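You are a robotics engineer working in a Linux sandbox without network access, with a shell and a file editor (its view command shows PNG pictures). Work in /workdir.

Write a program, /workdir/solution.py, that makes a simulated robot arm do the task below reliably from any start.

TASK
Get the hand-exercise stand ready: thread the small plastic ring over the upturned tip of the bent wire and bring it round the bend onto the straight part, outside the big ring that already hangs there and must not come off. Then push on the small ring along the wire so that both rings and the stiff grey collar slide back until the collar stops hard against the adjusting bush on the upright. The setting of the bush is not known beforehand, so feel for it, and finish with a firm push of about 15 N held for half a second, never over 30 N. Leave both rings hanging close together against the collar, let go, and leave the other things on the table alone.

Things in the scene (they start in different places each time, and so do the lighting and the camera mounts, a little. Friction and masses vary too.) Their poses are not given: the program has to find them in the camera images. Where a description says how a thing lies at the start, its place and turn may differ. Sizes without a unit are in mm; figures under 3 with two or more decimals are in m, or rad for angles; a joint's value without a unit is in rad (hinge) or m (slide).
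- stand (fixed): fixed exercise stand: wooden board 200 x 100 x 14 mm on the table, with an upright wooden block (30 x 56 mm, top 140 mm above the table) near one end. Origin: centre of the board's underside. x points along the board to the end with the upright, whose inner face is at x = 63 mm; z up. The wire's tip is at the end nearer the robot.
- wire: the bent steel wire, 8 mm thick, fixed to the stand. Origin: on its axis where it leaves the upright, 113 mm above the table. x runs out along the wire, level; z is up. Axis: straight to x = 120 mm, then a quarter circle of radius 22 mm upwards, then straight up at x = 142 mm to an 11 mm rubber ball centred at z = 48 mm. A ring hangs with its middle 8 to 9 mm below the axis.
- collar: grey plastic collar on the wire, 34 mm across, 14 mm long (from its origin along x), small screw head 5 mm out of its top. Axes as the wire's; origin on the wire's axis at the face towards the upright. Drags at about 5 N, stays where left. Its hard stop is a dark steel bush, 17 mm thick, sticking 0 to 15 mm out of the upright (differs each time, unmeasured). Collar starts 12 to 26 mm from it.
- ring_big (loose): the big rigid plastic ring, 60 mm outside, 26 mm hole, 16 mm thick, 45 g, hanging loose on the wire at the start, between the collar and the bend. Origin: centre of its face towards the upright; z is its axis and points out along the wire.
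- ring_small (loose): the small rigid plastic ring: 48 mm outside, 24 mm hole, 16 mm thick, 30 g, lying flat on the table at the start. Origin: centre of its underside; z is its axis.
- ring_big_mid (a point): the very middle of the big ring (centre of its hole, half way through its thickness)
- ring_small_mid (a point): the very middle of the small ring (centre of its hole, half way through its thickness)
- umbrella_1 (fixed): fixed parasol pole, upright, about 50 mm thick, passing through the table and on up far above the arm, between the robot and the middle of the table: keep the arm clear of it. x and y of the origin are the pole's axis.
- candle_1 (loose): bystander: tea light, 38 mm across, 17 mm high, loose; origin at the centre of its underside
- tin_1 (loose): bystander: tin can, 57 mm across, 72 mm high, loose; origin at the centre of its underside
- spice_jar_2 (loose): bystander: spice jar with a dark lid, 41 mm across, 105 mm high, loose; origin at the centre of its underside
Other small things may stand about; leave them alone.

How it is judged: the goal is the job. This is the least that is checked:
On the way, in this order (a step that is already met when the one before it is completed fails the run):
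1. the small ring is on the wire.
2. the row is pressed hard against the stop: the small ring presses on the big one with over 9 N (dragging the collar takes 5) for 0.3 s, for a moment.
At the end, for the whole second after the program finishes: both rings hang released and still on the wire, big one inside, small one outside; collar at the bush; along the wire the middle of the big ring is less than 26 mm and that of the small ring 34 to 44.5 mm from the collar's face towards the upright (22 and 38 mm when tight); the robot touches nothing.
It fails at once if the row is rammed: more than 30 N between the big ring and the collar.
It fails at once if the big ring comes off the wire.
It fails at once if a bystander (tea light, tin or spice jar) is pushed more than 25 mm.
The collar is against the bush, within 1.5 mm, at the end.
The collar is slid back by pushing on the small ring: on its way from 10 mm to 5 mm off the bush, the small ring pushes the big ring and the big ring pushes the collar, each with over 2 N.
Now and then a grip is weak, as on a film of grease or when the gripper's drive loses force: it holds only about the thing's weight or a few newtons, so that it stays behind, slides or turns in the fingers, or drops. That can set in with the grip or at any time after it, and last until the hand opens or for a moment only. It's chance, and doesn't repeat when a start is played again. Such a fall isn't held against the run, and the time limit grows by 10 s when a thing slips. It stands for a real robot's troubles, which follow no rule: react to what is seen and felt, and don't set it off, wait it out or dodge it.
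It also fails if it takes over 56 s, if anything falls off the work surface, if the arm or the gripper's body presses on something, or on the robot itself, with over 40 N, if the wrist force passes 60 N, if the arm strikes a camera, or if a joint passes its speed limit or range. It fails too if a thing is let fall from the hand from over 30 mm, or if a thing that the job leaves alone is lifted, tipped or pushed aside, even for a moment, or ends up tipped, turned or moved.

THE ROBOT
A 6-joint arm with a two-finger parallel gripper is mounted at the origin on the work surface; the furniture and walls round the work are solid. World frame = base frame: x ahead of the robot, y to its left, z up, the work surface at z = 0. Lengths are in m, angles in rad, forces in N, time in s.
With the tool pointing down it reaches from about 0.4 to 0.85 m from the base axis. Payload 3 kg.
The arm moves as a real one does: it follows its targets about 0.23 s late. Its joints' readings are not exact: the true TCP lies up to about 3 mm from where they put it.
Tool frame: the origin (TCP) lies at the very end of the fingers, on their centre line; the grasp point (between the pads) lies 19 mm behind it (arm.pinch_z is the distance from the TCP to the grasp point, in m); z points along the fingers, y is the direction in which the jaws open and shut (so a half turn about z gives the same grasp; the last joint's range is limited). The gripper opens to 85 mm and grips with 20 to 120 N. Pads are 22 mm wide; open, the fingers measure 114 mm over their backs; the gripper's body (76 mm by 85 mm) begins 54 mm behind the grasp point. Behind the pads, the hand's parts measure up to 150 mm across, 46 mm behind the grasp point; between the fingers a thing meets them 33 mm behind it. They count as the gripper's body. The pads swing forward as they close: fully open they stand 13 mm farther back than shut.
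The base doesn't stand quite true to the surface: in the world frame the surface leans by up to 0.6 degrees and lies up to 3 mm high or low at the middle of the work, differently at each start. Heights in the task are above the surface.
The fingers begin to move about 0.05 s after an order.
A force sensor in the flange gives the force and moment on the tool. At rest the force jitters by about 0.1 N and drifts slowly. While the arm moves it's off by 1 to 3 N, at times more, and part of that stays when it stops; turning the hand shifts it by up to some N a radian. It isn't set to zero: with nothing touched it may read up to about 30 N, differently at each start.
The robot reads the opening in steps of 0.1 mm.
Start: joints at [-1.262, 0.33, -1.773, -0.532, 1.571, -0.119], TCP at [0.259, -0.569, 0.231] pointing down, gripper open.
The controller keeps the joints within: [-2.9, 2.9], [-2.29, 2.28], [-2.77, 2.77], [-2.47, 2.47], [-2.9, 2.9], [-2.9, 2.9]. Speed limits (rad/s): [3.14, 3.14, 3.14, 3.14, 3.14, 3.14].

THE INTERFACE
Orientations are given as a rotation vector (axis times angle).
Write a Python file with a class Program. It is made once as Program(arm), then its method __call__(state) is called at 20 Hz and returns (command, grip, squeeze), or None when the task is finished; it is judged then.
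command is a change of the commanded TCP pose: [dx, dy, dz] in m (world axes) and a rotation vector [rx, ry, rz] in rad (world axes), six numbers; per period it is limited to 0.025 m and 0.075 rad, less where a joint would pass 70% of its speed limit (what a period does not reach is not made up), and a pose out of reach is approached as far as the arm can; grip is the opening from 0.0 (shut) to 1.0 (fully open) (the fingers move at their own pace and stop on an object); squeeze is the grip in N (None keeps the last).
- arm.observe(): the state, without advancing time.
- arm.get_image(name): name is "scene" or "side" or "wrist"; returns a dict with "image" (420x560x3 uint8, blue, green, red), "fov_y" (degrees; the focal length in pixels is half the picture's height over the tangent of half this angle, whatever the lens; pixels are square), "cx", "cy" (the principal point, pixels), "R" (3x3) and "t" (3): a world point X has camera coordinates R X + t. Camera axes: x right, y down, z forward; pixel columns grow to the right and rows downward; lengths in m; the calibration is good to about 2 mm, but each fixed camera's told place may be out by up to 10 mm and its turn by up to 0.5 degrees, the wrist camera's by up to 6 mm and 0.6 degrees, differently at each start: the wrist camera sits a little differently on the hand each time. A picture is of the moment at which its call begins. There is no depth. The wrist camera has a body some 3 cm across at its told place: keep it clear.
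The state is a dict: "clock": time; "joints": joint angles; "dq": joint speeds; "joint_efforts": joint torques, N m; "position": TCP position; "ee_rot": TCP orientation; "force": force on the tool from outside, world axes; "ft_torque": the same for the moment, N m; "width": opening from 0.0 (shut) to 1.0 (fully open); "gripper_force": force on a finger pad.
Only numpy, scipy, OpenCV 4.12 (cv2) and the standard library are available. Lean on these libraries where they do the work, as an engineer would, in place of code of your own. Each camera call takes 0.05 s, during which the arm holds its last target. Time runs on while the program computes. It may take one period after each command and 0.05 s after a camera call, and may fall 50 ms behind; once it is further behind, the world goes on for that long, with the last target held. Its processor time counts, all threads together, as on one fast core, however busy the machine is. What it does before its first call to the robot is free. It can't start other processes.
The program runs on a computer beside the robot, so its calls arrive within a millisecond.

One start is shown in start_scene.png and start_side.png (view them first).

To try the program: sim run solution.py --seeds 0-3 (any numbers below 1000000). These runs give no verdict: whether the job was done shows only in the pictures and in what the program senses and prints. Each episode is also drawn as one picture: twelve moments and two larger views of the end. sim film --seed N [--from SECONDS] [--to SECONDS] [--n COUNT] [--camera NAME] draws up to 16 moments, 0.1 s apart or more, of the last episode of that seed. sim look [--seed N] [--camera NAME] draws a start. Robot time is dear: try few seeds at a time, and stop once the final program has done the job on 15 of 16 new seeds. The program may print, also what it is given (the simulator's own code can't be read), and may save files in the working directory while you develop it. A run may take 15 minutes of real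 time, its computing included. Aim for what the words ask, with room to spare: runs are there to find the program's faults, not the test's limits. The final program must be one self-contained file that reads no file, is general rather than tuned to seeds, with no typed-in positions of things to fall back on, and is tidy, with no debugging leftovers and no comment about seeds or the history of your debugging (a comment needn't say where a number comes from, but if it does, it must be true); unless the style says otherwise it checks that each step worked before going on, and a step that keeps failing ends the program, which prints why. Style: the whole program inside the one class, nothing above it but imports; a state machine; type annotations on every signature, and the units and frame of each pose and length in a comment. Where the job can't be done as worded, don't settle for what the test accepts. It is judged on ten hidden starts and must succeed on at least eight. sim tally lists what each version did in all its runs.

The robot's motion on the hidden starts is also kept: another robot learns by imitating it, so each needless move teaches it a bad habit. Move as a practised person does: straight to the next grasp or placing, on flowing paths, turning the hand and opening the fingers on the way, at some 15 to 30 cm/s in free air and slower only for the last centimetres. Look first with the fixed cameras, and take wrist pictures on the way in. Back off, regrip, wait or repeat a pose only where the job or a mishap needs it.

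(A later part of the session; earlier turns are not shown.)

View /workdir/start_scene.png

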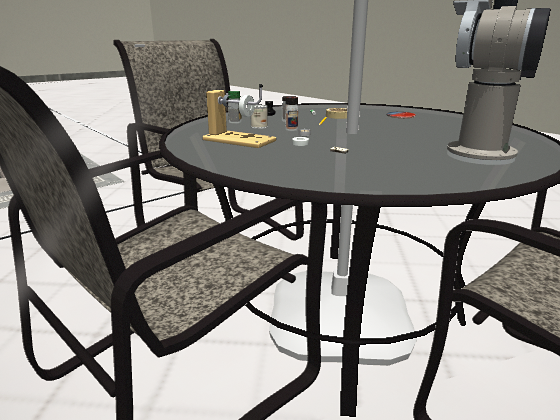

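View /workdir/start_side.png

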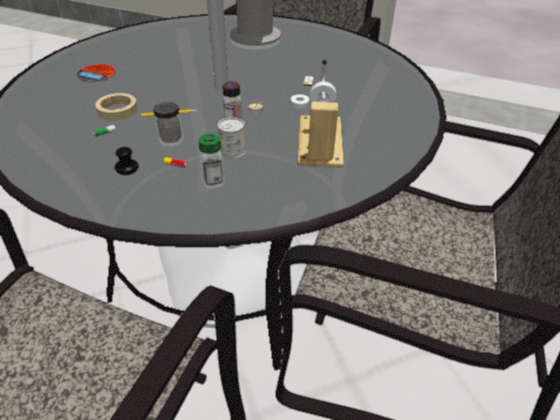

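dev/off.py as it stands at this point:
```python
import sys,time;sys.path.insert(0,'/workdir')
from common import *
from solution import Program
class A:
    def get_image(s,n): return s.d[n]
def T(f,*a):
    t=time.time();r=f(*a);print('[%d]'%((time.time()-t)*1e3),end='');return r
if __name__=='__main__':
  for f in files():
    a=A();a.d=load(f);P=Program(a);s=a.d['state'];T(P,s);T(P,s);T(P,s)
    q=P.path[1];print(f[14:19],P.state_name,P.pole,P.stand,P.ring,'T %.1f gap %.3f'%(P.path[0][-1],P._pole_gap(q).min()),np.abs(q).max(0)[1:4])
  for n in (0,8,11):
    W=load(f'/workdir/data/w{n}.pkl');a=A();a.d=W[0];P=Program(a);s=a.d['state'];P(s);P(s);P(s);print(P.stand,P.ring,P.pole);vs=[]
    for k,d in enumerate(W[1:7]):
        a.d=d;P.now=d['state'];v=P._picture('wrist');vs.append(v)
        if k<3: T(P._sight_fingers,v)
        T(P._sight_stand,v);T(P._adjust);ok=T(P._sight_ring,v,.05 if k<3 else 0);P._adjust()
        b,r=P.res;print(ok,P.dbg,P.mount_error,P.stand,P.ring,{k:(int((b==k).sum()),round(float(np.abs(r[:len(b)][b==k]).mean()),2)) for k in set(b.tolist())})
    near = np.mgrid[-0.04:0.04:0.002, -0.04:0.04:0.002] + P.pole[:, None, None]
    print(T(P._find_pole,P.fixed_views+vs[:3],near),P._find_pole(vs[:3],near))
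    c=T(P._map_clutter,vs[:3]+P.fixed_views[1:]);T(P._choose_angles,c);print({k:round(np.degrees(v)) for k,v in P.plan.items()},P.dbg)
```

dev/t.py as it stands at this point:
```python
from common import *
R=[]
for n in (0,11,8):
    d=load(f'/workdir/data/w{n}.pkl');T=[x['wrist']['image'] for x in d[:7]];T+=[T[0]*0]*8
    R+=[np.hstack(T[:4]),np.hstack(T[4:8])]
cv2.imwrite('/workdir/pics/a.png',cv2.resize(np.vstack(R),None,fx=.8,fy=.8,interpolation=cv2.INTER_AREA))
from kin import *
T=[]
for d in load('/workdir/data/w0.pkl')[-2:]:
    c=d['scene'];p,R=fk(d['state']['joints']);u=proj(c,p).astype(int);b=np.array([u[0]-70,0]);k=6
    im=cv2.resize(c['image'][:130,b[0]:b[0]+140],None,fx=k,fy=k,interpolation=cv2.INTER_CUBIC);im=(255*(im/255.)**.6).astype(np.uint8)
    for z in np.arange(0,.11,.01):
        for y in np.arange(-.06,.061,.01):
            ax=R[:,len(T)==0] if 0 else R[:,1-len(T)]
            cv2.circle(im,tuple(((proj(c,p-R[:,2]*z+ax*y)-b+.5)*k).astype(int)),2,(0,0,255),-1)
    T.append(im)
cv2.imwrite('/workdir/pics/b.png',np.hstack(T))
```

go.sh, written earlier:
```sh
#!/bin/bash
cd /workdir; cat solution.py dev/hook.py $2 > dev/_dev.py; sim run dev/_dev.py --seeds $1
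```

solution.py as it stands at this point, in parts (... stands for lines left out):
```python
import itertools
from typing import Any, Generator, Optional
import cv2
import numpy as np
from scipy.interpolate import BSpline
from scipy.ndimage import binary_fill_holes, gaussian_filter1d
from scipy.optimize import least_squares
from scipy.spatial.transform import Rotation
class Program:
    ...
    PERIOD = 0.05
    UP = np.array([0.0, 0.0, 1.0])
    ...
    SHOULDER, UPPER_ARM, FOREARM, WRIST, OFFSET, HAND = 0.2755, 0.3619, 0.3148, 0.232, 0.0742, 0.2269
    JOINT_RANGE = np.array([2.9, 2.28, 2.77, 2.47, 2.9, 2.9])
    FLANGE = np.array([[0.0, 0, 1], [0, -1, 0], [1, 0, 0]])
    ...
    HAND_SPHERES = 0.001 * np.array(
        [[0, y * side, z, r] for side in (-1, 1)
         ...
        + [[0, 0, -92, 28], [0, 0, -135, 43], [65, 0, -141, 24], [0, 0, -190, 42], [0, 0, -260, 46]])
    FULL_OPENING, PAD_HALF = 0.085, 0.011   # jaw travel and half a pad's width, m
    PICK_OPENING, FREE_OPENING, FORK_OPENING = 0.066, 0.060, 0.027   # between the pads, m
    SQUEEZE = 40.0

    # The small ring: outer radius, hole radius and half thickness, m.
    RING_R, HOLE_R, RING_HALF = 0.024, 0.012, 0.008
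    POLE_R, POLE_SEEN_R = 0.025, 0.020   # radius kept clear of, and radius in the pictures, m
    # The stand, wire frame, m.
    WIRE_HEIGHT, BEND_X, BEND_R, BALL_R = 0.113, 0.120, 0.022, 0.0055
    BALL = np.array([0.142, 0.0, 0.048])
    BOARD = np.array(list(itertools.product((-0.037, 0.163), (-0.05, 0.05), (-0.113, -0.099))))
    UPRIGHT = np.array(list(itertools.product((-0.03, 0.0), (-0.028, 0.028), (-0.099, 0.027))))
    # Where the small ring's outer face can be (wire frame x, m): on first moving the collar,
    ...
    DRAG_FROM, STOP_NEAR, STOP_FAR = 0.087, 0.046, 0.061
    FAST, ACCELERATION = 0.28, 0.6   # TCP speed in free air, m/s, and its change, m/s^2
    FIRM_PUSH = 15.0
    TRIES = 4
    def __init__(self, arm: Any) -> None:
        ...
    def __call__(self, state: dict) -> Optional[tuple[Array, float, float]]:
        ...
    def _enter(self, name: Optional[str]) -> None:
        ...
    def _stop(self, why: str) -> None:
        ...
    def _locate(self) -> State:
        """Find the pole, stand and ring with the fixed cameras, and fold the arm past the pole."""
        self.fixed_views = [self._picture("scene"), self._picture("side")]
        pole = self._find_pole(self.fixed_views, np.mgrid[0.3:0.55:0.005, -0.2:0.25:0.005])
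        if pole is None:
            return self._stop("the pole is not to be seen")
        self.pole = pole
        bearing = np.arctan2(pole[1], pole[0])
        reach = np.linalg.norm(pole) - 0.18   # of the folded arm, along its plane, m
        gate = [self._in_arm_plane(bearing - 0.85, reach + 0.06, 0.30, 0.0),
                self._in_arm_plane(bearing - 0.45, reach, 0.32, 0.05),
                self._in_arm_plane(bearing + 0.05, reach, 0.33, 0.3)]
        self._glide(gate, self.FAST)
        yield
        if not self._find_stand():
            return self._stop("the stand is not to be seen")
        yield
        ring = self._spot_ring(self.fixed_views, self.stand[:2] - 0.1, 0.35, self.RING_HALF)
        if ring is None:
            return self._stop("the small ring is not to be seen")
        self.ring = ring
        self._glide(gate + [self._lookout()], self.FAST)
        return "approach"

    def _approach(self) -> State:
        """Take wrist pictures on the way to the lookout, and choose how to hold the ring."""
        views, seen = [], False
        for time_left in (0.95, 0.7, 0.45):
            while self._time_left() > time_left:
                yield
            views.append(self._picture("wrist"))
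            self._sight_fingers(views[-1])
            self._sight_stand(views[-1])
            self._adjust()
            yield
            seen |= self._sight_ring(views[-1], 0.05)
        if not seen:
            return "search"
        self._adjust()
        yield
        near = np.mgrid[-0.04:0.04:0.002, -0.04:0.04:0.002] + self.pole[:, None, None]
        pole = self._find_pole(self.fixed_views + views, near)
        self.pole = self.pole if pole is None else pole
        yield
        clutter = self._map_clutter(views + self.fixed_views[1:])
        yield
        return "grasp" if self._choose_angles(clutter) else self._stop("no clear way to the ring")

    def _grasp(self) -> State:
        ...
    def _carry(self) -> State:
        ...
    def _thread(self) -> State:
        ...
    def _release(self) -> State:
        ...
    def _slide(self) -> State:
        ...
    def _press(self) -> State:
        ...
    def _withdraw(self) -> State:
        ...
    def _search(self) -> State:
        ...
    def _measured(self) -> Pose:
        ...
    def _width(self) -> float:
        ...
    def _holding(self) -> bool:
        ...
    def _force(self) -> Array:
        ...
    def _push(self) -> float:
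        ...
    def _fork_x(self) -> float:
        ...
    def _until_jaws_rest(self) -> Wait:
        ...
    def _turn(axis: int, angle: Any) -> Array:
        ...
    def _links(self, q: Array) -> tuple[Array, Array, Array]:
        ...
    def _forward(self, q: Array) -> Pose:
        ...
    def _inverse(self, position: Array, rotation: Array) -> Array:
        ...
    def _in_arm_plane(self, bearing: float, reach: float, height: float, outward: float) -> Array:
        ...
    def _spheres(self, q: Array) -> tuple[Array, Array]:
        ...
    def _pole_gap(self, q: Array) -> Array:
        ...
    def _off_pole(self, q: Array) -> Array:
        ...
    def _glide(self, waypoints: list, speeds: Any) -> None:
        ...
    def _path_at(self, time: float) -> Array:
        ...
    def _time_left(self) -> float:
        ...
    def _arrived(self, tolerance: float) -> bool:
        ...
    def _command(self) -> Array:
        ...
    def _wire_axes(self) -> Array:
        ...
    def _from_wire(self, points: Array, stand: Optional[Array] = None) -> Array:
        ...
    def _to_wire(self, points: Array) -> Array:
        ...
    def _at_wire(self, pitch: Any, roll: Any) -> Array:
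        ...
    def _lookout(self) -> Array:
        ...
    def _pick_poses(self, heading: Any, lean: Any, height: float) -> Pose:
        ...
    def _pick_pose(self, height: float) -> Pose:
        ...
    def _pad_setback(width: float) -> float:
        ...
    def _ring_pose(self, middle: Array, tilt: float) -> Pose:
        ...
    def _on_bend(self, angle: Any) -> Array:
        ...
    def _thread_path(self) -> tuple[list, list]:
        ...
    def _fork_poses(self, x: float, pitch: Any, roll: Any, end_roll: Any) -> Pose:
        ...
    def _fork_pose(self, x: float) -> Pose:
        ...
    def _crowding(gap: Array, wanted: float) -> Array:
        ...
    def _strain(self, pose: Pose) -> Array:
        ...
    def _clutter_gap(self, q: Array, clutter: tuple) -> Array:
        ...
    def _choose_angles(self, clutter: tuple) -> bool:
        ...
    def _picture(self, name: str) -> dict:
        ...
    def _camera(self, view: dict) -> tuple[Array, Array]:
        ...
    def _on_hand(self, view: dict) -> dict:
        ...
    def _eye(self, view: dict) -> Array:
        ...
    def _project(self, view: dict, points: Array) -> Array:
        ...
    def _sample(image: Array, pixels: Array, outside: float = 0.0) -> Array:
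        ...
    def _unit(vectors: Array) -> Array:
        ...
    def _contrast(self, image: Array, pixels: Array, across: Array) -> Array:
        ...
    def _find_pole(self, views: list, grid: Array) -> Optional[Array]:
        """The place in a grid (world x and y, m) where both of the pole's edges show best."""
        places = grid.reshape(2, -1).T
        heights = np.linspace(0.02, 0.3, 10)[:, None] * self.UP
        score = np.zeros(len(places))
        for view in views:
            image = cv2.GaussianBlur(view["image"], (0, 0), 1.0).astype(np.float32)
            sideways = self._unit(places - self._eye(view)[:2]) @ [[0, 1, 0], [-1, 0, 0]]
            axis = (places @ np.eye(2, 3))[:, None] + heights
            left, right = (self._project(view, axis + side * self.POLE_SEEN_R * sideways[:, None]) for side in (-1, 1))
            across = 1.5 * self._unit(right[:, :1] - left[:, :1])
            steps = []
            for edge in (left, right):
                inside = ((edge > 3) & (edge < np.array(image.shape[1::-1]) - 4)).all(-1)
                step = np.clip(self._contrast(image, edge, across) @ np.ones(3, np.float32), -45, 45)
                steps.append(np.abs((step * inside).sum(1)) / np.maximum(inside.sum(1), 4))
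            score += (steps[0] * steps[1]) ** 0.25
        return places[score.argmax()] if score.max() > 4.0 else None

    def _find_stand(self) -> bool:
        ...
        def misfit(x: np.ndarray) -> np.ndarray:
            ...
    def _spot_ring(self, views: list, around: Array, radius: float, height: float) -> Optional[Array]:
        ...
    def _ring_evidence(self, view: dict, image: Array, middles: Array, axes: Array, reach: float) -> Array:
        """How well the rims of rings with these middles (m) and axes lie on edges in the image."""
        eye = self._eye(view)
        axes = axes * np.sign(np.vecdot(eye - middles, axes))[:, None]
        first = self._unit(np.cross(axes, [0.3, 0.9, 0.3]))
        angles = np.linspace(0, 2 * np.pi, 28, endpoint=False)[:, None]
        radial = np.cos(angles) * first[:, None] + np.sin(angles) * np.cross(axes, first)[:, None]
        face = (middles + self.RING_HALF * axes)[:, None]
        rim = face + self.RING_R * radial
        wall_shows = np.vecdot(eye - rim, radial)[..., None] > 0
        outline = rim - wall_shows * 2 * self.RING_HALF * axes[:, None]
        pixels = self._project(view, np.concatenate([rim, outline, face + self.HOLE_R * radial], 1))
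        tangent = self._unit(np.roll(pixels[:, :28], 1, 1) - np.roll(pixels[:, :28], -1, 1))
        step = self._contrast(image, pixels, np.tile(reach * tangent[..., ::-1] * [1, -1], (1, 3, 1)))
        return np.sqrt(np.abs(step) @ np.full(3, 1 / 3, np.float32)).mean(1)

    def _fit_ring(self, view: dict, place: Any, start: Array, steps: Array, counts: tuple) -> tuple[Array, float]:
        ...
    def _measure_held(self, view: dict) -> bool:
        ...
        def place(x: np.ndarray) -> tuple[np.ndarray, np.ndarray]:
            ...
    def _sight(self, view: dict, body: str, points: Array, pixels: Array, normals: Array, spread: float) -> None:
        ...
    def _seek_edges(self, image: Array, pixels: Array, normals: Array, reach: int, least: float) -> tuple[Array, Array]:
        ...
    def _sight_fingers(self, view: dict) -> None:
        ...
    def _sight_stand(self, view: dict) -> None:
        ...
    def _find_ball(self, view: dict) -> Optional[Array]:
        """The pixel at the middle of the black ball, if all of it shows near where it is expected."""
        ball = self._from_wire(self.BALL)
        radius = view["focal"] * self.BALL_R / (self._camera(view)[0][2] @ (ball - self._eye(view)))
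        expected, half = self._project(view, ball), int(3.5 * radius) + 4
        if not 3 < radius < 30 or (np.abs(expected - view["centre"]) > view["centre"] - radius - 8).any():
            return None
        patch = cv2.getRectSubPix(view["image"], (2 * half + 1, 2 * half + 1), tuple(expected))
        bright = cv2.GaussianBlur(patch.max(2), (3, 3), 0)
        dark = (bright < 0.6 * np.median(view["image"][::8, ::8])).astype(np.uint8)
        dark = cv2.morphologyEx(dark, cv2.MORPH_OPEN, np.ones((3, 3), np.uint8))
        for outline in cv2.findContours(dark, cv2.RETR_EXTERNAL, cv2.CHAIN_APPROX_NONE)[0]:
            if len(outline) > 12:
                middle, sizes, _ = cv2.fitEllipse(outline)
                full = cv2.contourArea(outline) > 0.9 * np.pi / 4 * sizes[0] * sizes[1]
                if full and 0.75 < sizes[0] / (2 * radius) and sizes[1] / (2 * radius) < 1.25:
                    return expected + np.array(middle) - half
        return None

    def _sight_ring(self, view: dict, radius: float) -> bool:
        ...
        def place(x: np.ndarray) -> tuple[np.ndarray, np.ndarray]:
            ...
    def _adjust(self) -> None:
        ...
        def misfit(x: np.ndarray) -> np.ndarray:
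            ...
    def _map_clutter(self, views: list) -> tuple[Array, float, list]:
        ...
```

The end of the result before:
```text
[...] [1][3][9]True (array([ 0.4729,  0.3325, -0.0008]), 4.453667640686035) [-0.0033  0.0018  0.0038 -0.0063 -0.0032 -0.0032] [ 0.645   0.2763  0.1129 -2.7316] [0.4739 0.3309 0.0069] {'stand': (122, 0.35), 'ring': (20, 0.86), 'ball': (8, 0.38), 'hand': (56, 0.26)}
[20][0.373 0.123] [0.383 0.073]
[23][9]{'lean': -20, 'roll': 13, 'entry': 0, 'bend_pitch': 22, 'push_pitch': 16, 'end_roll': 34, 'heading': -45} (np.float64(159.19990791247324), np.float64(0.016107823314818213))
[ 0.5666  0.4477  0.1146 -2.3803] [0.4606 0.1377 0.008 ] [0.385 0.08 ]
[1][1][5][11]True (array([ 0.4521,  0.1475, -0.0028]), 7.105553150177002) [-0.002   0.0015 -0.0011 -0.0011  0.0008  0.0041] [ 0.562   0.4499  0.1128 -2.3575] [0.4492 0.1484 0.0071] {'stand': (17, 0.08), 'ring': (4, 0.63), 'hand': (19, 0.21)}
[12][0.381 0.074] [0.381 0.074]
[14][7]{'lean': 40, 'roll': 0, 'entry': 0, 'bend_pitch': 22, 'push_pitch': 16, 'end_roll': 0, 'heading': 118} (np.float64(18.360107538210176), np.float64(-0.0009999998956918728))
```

```bash
cd /workdir/dev; cat > t.py <<'E'
from off import *
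W=load('/workdir/data/w0.pkl');W8=load('/workdir/data/w8.pkl')
def z(im,x,y,h=45,k=5): return cv2.resize(cv2.getRectSubPix(im,(2*h,2*h),(x,y)),None,fx=k,fy=k,interpolation=cv2.INTER_CUBIC)
w=lambda D,i:D[i]['wrist']['image']
r1=np.hstack([z(w(W,3),316,190),z(w(W,4),318,228),z(w(W,6),241,212),z(w(W,2),202,45)])
r2=np.hstack([z(w(W,3),135,325),z(w(W,3),425,325),z(w(W8,3),510,290),z(w(W8,2),470,168)])
F=files();r3=np.hstack([z(load(F[i])['side']['image'],220,45) for i in (0,3,8,10)])
cv2.imwrite('/workdir/pics/a.png',np.vstack([r1,r2,r3]))
for r in (.017,.018,.019,.02,.021,.022,.024):
    Program.POLE_SEEN_R=r;o=[]
    for n in (0,8,11):
        W=load(f'/workdir/data/w{n}.pkl');a=A();a.d=W[1];P=Program(a);P.now=a.d['state'];v=P._picture('wrist')
        o.append(P._find_pole([v,v],np.mgrid[.33:.42:.001,.03:.13:.001]))
    print(r,o)
E
python3 t.py
```

View /workdir/pics/a.png

```text
0.017 [array([0.366, 0.088]), array([0.37 , 0.089]), array([0.369, 0.087])]
0.018 [array([0.367, 0.088]), array([0.375, 0.083]), array([0.371, 0.084])]
0.019 [array([0.376, 0.074]), array([0.379, 0.078]), array([0.374, 0.08 ])]
0.02 [array([0.377, 0.075]), array([0.383, 0.073]), array([0.377, 0.076])]
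0.021 [array([0.387, 0.06 ]), array([0.39 , 0.065]), array([0.382, 0.07 ])]
0.022 [array([0.386, 0.064]), array([0.395, 0.058]), array([0.388, 0.062])]
0.024 [array([0.399, 0.044]), array([0.404, 0.047]), array([0.397, 0.05 ])]
```

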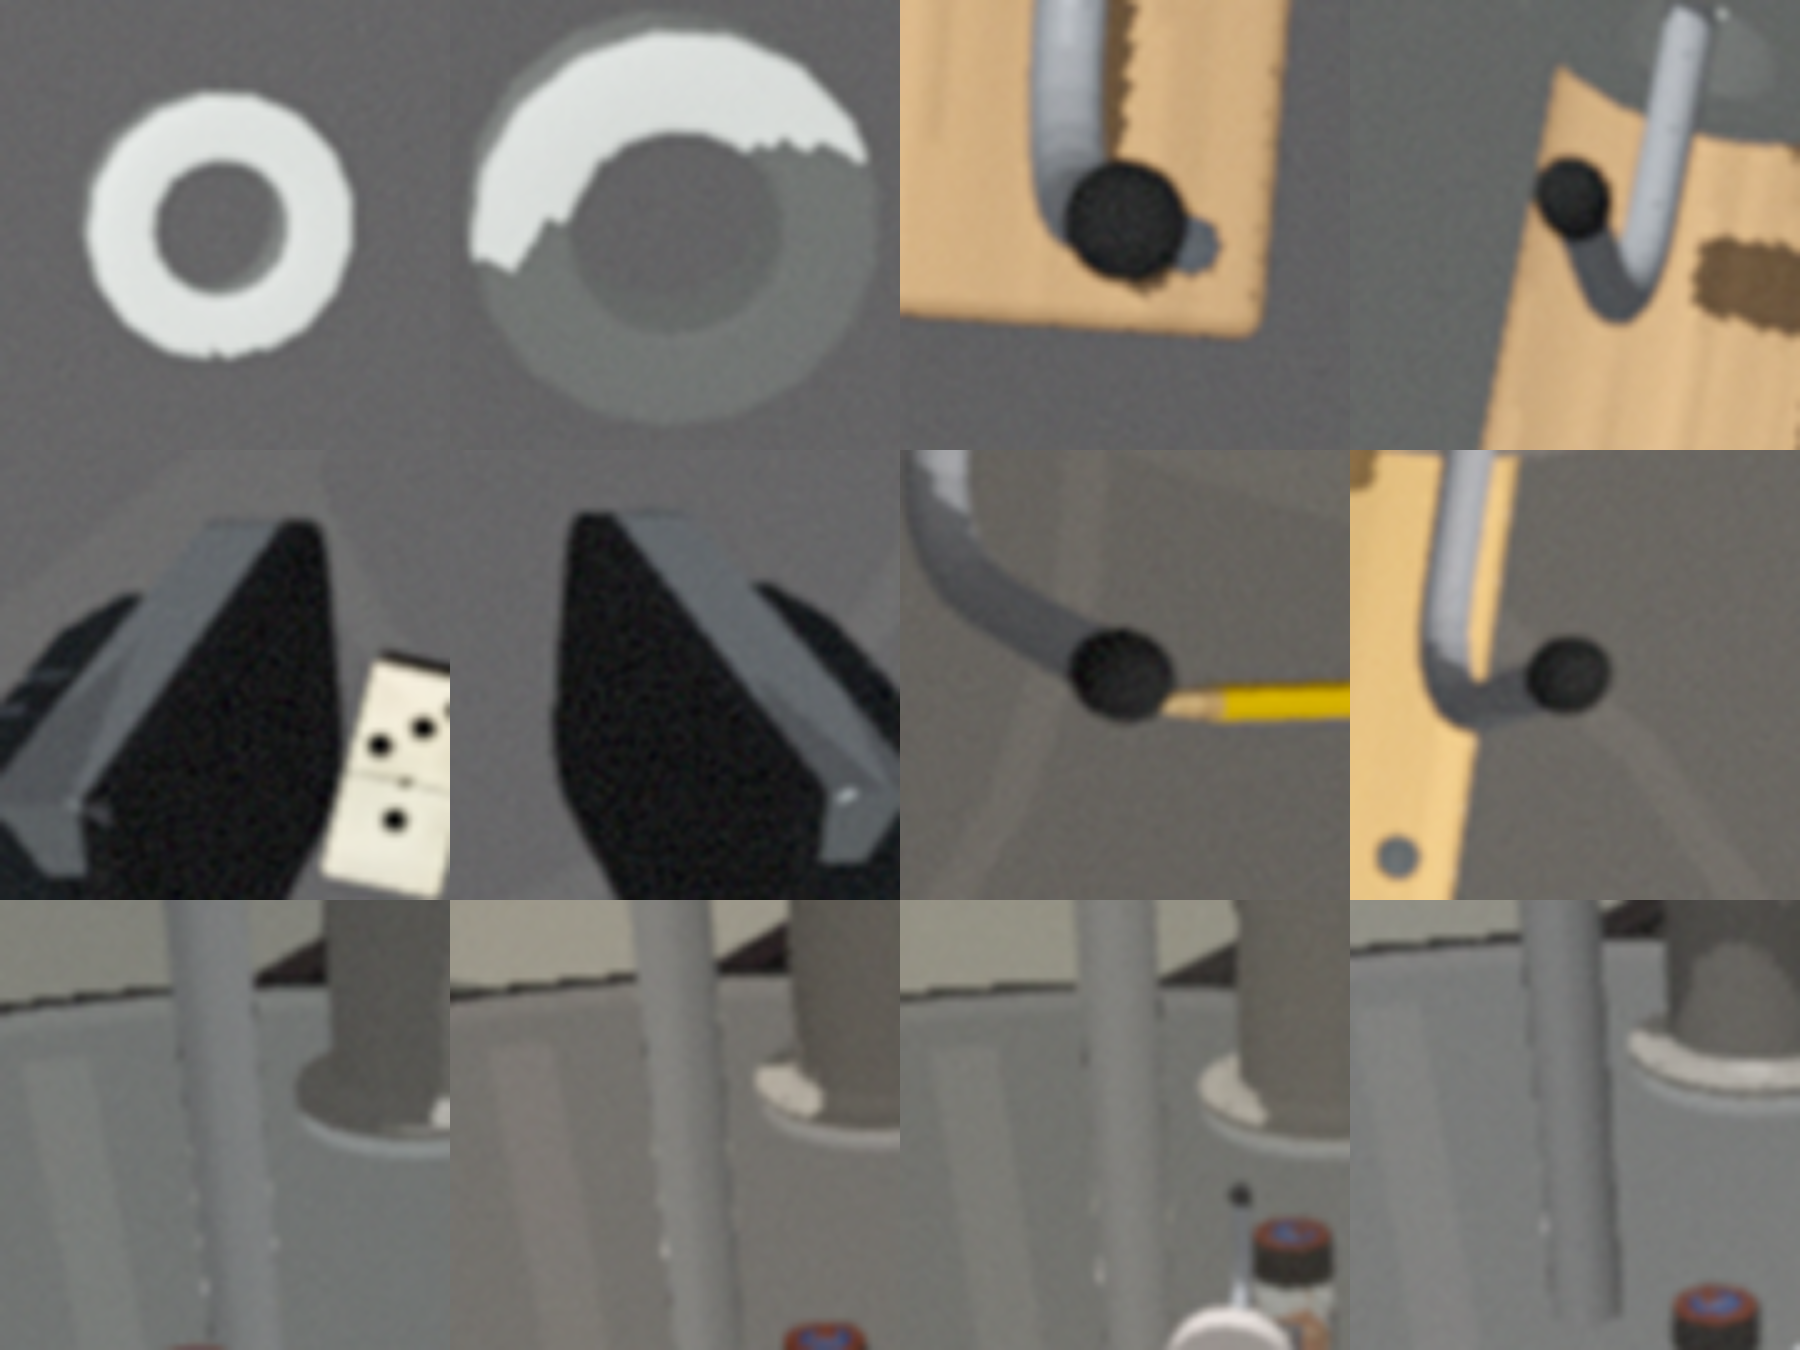

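```bash
cd /workdir; cat > dev/ed.py <<'E'
def sub(a,b,f='/workdir/solution.py'):
    s=open(f).read();assert s.count(a)==1,(s.count(a),a);open(f,'w').write(s.replace(a,b))
def block(a,b,new,f='/workdir/solution.py'):
    s=open(f).read();i=s.index(a);j=s.index(b,i+1);open(f,'w').write(s[:i]+new+s[j:])
E
cd dev; python3 - <<'E'
from ed import *
sub("np.linspace(0.02, 0.3, 10)","np.linspace(0.02, 0.26, 20)")
block("            steps = []\n","        return places[score","""            steps = np.minimum(*(np.abs(self._contrast(image, edge, across)) @ np.full(3, 1 / 3, np.float32)
                                 for edge in (left, right)))
            inside = np.all([(edge > 3) & (edge < 2 * view["centre"] - 8) for edge in (left, right)], axis=(0, -1))
            score += np.sqrt((np.minimum(steps, 25) * inside).sum(1) / np.maximum(inside.sum(1), 8))
""")
sub("np.mgrid[0.3:0.55:0.005, -0.2:0.25:0.005]","np.mgrid[0.25:0.55:0.006, -0.2:0.25:0.006]")
sub("rim = face + self.RING_R * radial","rim = face + self.FACETS * self.RING_R * radial")
sub("face + self.HOLE_R * radial","face + self.HOLE_R * radial")
sub("    POLE_R, POLE_SEEN_R","    FACETS = 0.985   # the ring's rim is many-sided: its mean radius over the full one\n    POLE_R, POLE_SEEN_R")
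block("        dark = (bright <","            if len(outline)","""        table = np.median(view["image"][::8, ::8])
        masks = (cv2.morphologyEx((bright < level * table).astype(np.uint8), cv2.MORPH_OPEN, np.ones((3, 3), np.uint8))
                 for level in (0.6, 0.5, 0.42))
        for outline in itertools.chain.from_iterable(
                cv2.findContours(mask, cv2.RETR_EXTERNAL, cv2.CHAIN_APPROX_NONE)[0] for mask in masks):
""")
E
python3 off.py | cut -c1-330; cat > t.py <<'E'
from off import *
E_=[]
for f in files():
    a=A();a.d=load(f);P=Program(a);P.now=a.d['state'];v=P._picture('wrist');P.ring=np.array([0,0,-.105])
    for k in range(2): P._sight_fingers(v);P._adjust()
    E_.append(P.mount_error)
E_=np.array(E_)*1e3;print(E_[:,:3].T.round(1),E_.mean(0),np.median(E_,0),E_.std(0))
E
python3 t.py
```

```text
[44][19][17]s_0_3 approach [0.37  0.076] [ 0.5732  0.4052  0.1119 -2.8098] [0.4222 0.2572 0.008 ] T 4.1 gap 0.038 [1.3365 2.5358 1.1518]
[36][7][18]s_1_6 approach [0.358 0.106] [ 0.6335  0.3082  0.1105 -2.7277] [0.4045 0.3582 0.008 ] T 4.3 gap 0.027 [1.3518 2.4664 1.1623]
[37][7][19]s_2_1 approach [0.382 0.088] [ 0.5415  0.471   0.1127 -2.5187] [0.4715 0.218  0.008 ] T 4.0 gap 0.023 [1.2815 2.4954 1.1594]
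[37][6][17]s_3_3 approach [0.382 0.082] [ 0.6047  0.4423  0.1118 -2.296 ] [0.2887 0.3213 0.008 ] T 4.0 gap 0.071 [1.2881 2.6174 1.1183]
[38][7][18]s_4_4 approach [0.358 0.124] [ 0.613   0.4254  0.1134 -2.5669] [0.321  0.2924 0.008 ] T 4.2 gap 0.036 [1.3332 2.6118 1.1217]
[38][7][17]s_5_6 approach [0.394 0.082] [ 0.6407  0.3658  0.1129 -2.6764] [0.3757 0.3348 0.008 ] T 4.0 gap 0.059 [1.24   2.5027 1.1586]
[39][8][18]s_6_8 approach [0.388 0.076] [ 0.582   0.4485  0.113  -2.7912] [0.428  0.2135 0.008 ] T 4.0 gap 0.040 [1.2688 2.5465 1.149 ]
[39][8][19]s_7_8 approach [0.376 0.076] [ 0.4916  0.5061  0.1123 -2.7125] [0.3826 0.2081 0.008 ] T 4.0 gap 0.058 [1.3159 2.6466 1.0974]
[38][7][19]s_8_4 approach [0.418 0.202] [ 0.6365  0.2842  0.1128 -2.7093] [0.4705 0.3312 0.008 ] T 4.1 gap 0.031 [0.9728 2.4895 1.1619]
[38][10][18]s_9_7 approach [0.388 0.07 ] [ 0.5617  0.2812  0.1116 -2.7697] [0.3537 0.3822 0.008 ] T 4.0 gap 0.072 [1.2734 2.562  1.1442]
[39][8][18]s_10_ approach [0.358 0.1  ] [ 0.5936  0.4426  0.1118 -2.3903] [0.3916 0.2466 0.008 ] T 4.2 gap 0.020 [1.359  2.5649 1.1432]
[40][9][18]s_11_ approach [0.388 0.076] [ 0.5666  0.4476  0.1146 -2.3825] [0.4606 0.1376 0.008 ] T 4.0 gap 0.030 [1.269  2.5655 1.143 ]
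[37][8][17]s_12_ approach [0.376 0.076] [ 0.632   0.3177  0.1134 -2.6785] [0.367  0.3557 0.008 ] T 4.1 gap 0.055 [1.3142 2.5178 1.1557]
[38][9][18]s_13_ approach [0.37 0.1 ] [ 0.5278  0.4772  0.112  -2.3552] [0.5058 0.3082 0.008 ] T 4.3 gap 0.023 [1.314  2.447  1.1574]
[38][9][18]s_14_ approach [0.376 0.076] [ 0.6019  0.4181  0.1135 -2.7313] [0.3819 0.3511 0.008 ] T 4.1 gap 0.058 [1.3137 2.475  1.162 ]
[38][9][18]s_15_ approach [0.364 0.076] [ 0.559   0.346   0.1105 -2.5983] [0.3   0.288 0.008] T 4.0 gap 0.065 [1.3611 2.7003 1.0381]
[42][6][20]s_16_ approach [0.394 0.082] [ 0.5317  0.3181  0.1142 -2.5971] [0.3597 0.4011 0.008 ] T 4.0 gap 0.073 [1.2404 2.5345 1.1521]
[39][8][16]s_17_ approach [0.37  0.076] [ 0.5592  0.4479  0.1126 -2.7975] [0.4322 0.2849 0.008 ] T 4.1 gap 0.044 [1.3359 2.4819 1.1609]
[37][10][18]s_18_ approach [0.388 0.076] [ 0.5887  0.2992  0.1113 -2.6152] [0.4077 0.3432 0.008 ] T 4.0 gap 0.053 [1.2684 2.5093 1.1572]
[39][10][17]s_19_ approach [0.364 0.106] [ 0.5303  0.5034  0.1118 -2.8215] [0.3973 0.3254 0.008 ] T 4.2 gap 0.049 [1.3306 2.4752 1.1617]
[ 0.5747  0.4058  0.1122 -2.7996] [0.4237 0.2548 0.008 ] [0.37  0.076]
[1][1][5][11]True (array([ 0.4457,  0.2457, -0.004 ]), 7.150452613830566) [ 0.002   0.0033 -0.0011 -0.0008 -0.0011 -0.0037] [ 0.5877  0.4105  0.1103 -2.8157] [0.4432 0.2449 0.0047] {'hand': (18, 0.23), 'ring': (4, 0.55), 'stand': (21, 0.21)}
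[0][2][3][12]True (array([0.4443, 0.2438, 0.0019]), 7.662069320678711) [ 0.0023  0.0032 -0.001  -0.0016 -0.0037 -0.0044] [ 0.5884  0.4092  0.1108 -2.8163] [0.4439 0.2439 0.005 ] {'hand': (38, 0.19), 'ring': (8, 0.4), 'stand': (43, 0.17)}
[0][1][5][10]True (array([0.4435, 0.242 , 0.005 ]), 7.439158916473389) [ 0.003   0.0034 -0.001  -0.0007 -0.008  -0.0033] [ 0.5874  0.4077  0.1127 -2.8101] [0.4436 0.2426 0.0071] {'hand': (58, 0.19), 'ball': (2, 0.19), 'ring': (12, 0.48), 'stand': (63, 0.19)}
[2][3][10]True (array([0.4435, 0.2431, 0.0058]), 4.205505847930908) [ 0.0027  0.0034 -0.001  -0.0004 -0.0062 -0.0038] [ 0.5874  0.4082  0.1112 -2.8108] [0.4435 0.2431 0.0059] {'hand': (58, 0.19), 'ball': (2, 0.58), 'ring': (16, 0.53), 'stand': (78, 0.32)}
[2][4][10]True (array([0.4443, 0.2419, 0.0052]), 7.055918216705322) [ 0.0026  0.0032 -0.0009 -0.0019 -0.0059 -0.005 ] [ 0.5878  0.4081  0.1127 -2.8092] [0.4438 0.2432 0.0069] {'hand': (58, 0.21), 'ball': (4, 0.83), 'ring': (20, 0.6), 'stand': (103, 0.29)}
[2][4][10]True (array([0.4445, 0.2422, 0.006 ]), 5.217299938201904) [ 0.0026  0.0031 -0.0008 -0.0026 -0.006  -0.0061] [ 0.5881  0.4079  0.1128 -2.81  ] [0.444  0.2431 0.0074] {'hand': (58, 0.24), 'ball': (6, 0.68), 'ring': (24, 0.6), 'stand': (129, 0.27)}
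[34][0.37  0.076] [0.372 0.086]
[19][6]{'lean': 10, 'roll': 0, 'entry': 0, 'bend_pitch': 36, 'push_pitch': 16, 'end_roll': 0, 'heading': -51} (np.float64(3.135328677978047), np.float64(0.024000000417232513))
[ 0.6365  0.2842  0.1128 -2.709 ] [0.4705 0.3312 0.008 ] [0.418 0.202]
[1][1][6][12]True (array([0.4728, 0.3313, 0.0027]), 7.179775238037109) [-0.0035  0.0026  0.0034 -0.0003 -0.002  -0.0027] [ 0.6426  0.2764  0.112  -2.7286] [0.4715 0.3303 0.0067] {'hand': (18, 0.22), 'ring': (4, 0.25), 'stand': (20, 0.74)}
[1][2][3][13]True (array([0.4745, 0.331 , 0.0046]), 7.897146224975586) [-0.0032  0.0019  0.0037 -0.0054 -0.0041 -0.0029] [ 0.6455  0.2759  0.1115 -2.7314] [0.4743 0.331  0.0059] {'hand': (38, 0.3), 'ball': (2, 0.21), 'ring': (8, 0.11), 'stand': (45, 0.47)}
[1][3][4][12]True (array([0.4734, 0.3299, 0.0045]), 7.9673171043396) [-0.0031  0.0019  0.0038 -0.006  -0.0048 -0.0021] [ 0.6453  0.2758  0.1129 -2.7338] [0.4738 0.3306 0.008 ] {'hand': (56, 0.25), 'ball': (4, 0.3), 'ring': (12, 0.42), 'stand': (71, 0.45)}
[3][3][10]True (array([0.4737, 0.3323, 0.0012]), 6.148932933807373) [-0.0033  0.0018  0.0037 -0.0061 -0.0033 -0.0034] [ 0.6449  0.2762  0.1129 -2.7324] [0.4737 0.3308 0.0079] {'hand': (56, 0.25), 'ball': (6, 0.2), 'ring': (16, 0.52), 'stand': (96, 0.41)}
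[3][4][11]True (array([0.4734, 0.3318, 0.0032]), 4.516514301300049) [-0.0033  0.0018  0.0038 -0.0066 -0.0034 -0.0033] [ 0.645   0.2763  0.1129 -2.7315] [0.4739 0.3309 0.0077] {'hand': (56, 0.26), 'ball': (8, 0.28), 'ring': (20, 0.58), 'stand': (122, 0.36)}
[36][0.426 0.198] [0.426 0.198]
[18][6]{'lean': 40, 'roll': 13, 'entry': 0, 'bend_pitch': 15, 'push_pitch': 8, 'end_roll': 34, 'heading': 115} (np.float64(302.7814952188857), np.float64(0.012372098416090011))
[ 0.5666  0.4477  0.1146 -2.3803] [0.4606 0.1377 0.008 ] [0.388 0.076]
[1][2][4][12]True (array([0.4498, 0.1482, 0.0036]), 7.076704978942871) [-0.0021  0.0016 -0.0012 -0.0008  0.0012  0.004 ] [ 0.5616  0.4496  0.1137 -2.3584] [0.4484 0.1486 0.0083] {'hand': (19, 0.21), 'ring': (4, 0.31), 'stand': (17, 0.06)}
[21][0.382 0.074] [0.382 0.074]
[9][6]{'lean': 40, 'roll': 0, 'entry': 0, 'bend_pitch': 22, 'push_pitch': 16, 'end_roll': 0, 'heading': 118} (np.float64(17.295522291514445), np.float64(-0.0009999998956918728))
[[ 2.1  0.5  0.5 -3.7  2.   1.4  0.3 -1.6 -3.4  1.3  2.2 -2.   2.7  1.4 -0.2 -4.8 -1.   0.6 -0.9 -2.7]
 [ 3.3  3.8  0.2  2.7  1.2 -4.5 -2.2  0.4  2.7  3.6  0.5  1.3  0.8  2.7 -1.   0.1 -2.4  4.1  3.4  0.9]
 [-1.2  1.6 -2.9 -0.4 -4.4  0.7  3.8 -1.7  3.4  3.  -1.7 -1.2 -2.7 -0.4 -4.5 -3.9 -4.9 -3.3 -2.2  0. ]] [-0.2655  1.0876 -1.1462  0.0335  0.457   0.2762] [ 0.3842  1.0439 -1.4445 -0.0392 -0.0362  0.6874] [2.1301 2.2496 2.5634 0.7012 1.9175 2.7582]
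```

```bash
cd /workdir/dev; python3 - <<'E'
from ed import *
block("    def _find_pole","    def _find_stand",'''    def _find_pole(self, views: list, grid: Array) -> Optional[Array]:
        """The place in a grid (world x and y, m) that best shows as an even bar with two edges."""
        places = grid.reshape(2, -1).T
        ends = (places @ np.eye(2, 3))[:, None] + np.outer([0.05, 0.27], self.UP)   # world, m
        share = np.linspace(0, 1, 18)[:, None]
        blend = np.hstack([1 - share, share])
        grey = np.full(3, 1 / 3, np.float32)
        score = np.zeros(len(places))
        for view in views:
            image = cv2.GaussianBlur(view["image"], (0, 0), 1.0).astype(np.float32)
            sideways = self.POLE_SEEN_R * self._unit(places - self._eye(view)[:2]) @ [[0, 1, 0], [-1, 0, 0]]
            left, right = (blend @ self._project(view, ends + side * sideways[:, None]) for side in (-1, 1))
            across = 1.5 * self._unit(right[:, :1] - left[:, :1])
            edges = np.minimum(*(np.abs(self._contrast(image, edge, across)) @ grey for edge in (left, right)))
            flaws = np.maximum(*(np.abs(np.gradient(self._sample(image, a * left + (1 - a) * right), axis=1)) @ grey
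                                 for a in (0.25, 0.75)))
            shows = (np.minimum(left, right) > 8) & (np.maximum(left, right) < 2 * view["centre"] - 8)
            shows = shows[..., 0] & shows[..., 1]
            score += ((np.minimum(edges, 20) - np.minimum(flaws, 20)) * shows).sum(1) / np.maximum(shows.sum(1), 8)
        self.dbg = score
        return places[score.argmax()] if score.max() > 4.0 else None

''')
E
cat > t.py <<'E'
from off import *
I=[]
for f in files():
    a=A();a.d=load(f);P=Program(a);vs=[P._picture('scene'),P._picture('side')]
    g=np.mgrid[0.25:0.55:0.006, -0.2:0.25:0.006];p=T(P._find_pole,vs,g);s=P.dbg;o=np.linalg.norm(g.reshape(2,-1).T-p,axis=1)>.025
    print(f[14:19],p,'%.1f %.1f'%(s.max(),s[o].max()),g.reshape(2,-1).T[o][s[o].argmax()])
E
python3 t.py
```

```text
[31]s_0_3 [0.37  0.076] 20.3 18.2 [0.394 0.046]
[24]s_1_6 [0.382 0.076] 25.0 18.7 [0.358 0.106]
[24]s_2_1 [0.382 0.088] 21.2 11.8 [0.334 0.058]
[22]s_3_3 [0.382 0.082] 19.8 11.6 [0.412 0.046]
[23]s_4_4 [0.382 0.094] 13.7 13.2 [0.412 0.058]
[26]s_5_6 [0.388 0.082] 23.7 16.6 [0.346 0.052]
[23]s_6_8 [0.388 0.076] 27.0 15.1 [0.334 0.04 ]
[25]s_7_8 [0.376 0.076] 26.0 16.8 [0.436 0.112]
[21]s_8_4 [0.376 0.082] 11.9 9.1 [0.4   0.052]
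[21]s_9_7 [0.388 0.07 ] 37.9 20.1 [0.418 0.04 ]
[23]s_10_ [0.382 0.07 ] 13.1 10.7 [0.406 0.04 ]
[23]s_11_ [0.382 0.076] 17.0 12.6 [0.412 0.046]
[22]s_12_ [0.376 0.076] 15.2 8.0 [0.43 0.01]
[22]s_13_ [0.394 0.076] 14.2 10.5 [0.418 0.04 ]
[23]s_14_ [0.376 0.076] 29.0 15.9 [0.31  0.034]
[21]s_15_ [0.364 0.076] 23.6 12.4 [0.322 0.052]
[23]s_16_ [0.388 0.088] 19.1 12.0 [0.37  0.106]
[22]s_17_ [0.37  0.076] 15.7 9.6 [0.394 0.046]
[21]s_18_ [0.388 0.076] 19.1 10.7 [0.418 0.04 ]
[20]s_19_ [0.388 0.076] 11.2 6.4 [0.268 0.004]
```

```bash
cd /workdir/dev; python3 - <<'E'
from ed import *
sub("        self.dbg = score\n","")
sub("np.mgrid[-0.04:0.04:0.002, -0.04:0.04:0.002]","np.mgrid[-0.05:0.05:0.003, -0.05:0.05:0.003]")
sub("self._sight_ring(views[-1], 0.05)","self._sight_ring(views[-1], 0.06)")
E
./go.sh 0
```

```text
seed 0: ran (23.6 s)
  peaks (forces smoothed over 0.04 s; joint_speed as a share of its limit): {'wrist_N': 25.12, 'joint_speed': 0.41}
  printed:
    0.20 approach | fit [-0.0011  0.0009 -0.0044] 6.9 fit [ 0.0016  0.001  -0.0081] 7.2 fit [ 0.0015  0.0005 -0.0016] 7.7 
     plan {'lean': 10, 'roll': 0, 'entry': 0, 'bend_pitch': 36, 'push_pitch': 16, 'end_roll': 0, 'heading': -51} ring [0.444  0.2442 0.0033] pole [0.38  0.077] stand [ 0.5889  0.4094  0.1089 -2.8169]
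    4.15 grasp | fit [-0.0013  0.0023  0.0032] 6.6 7.25 carry | fit [ 0.0021 -0.0067  0.1678] 3.4 9.75 thread | 13.25 release | 14.75 slide | 18.80 press | 21.30 withdraw | 22.25 None | tag 090303 pole gap 0.026 cpu max 0.053
seed 0 drawn, picture: /workdir/pics/film_27_0.png
1 run
```

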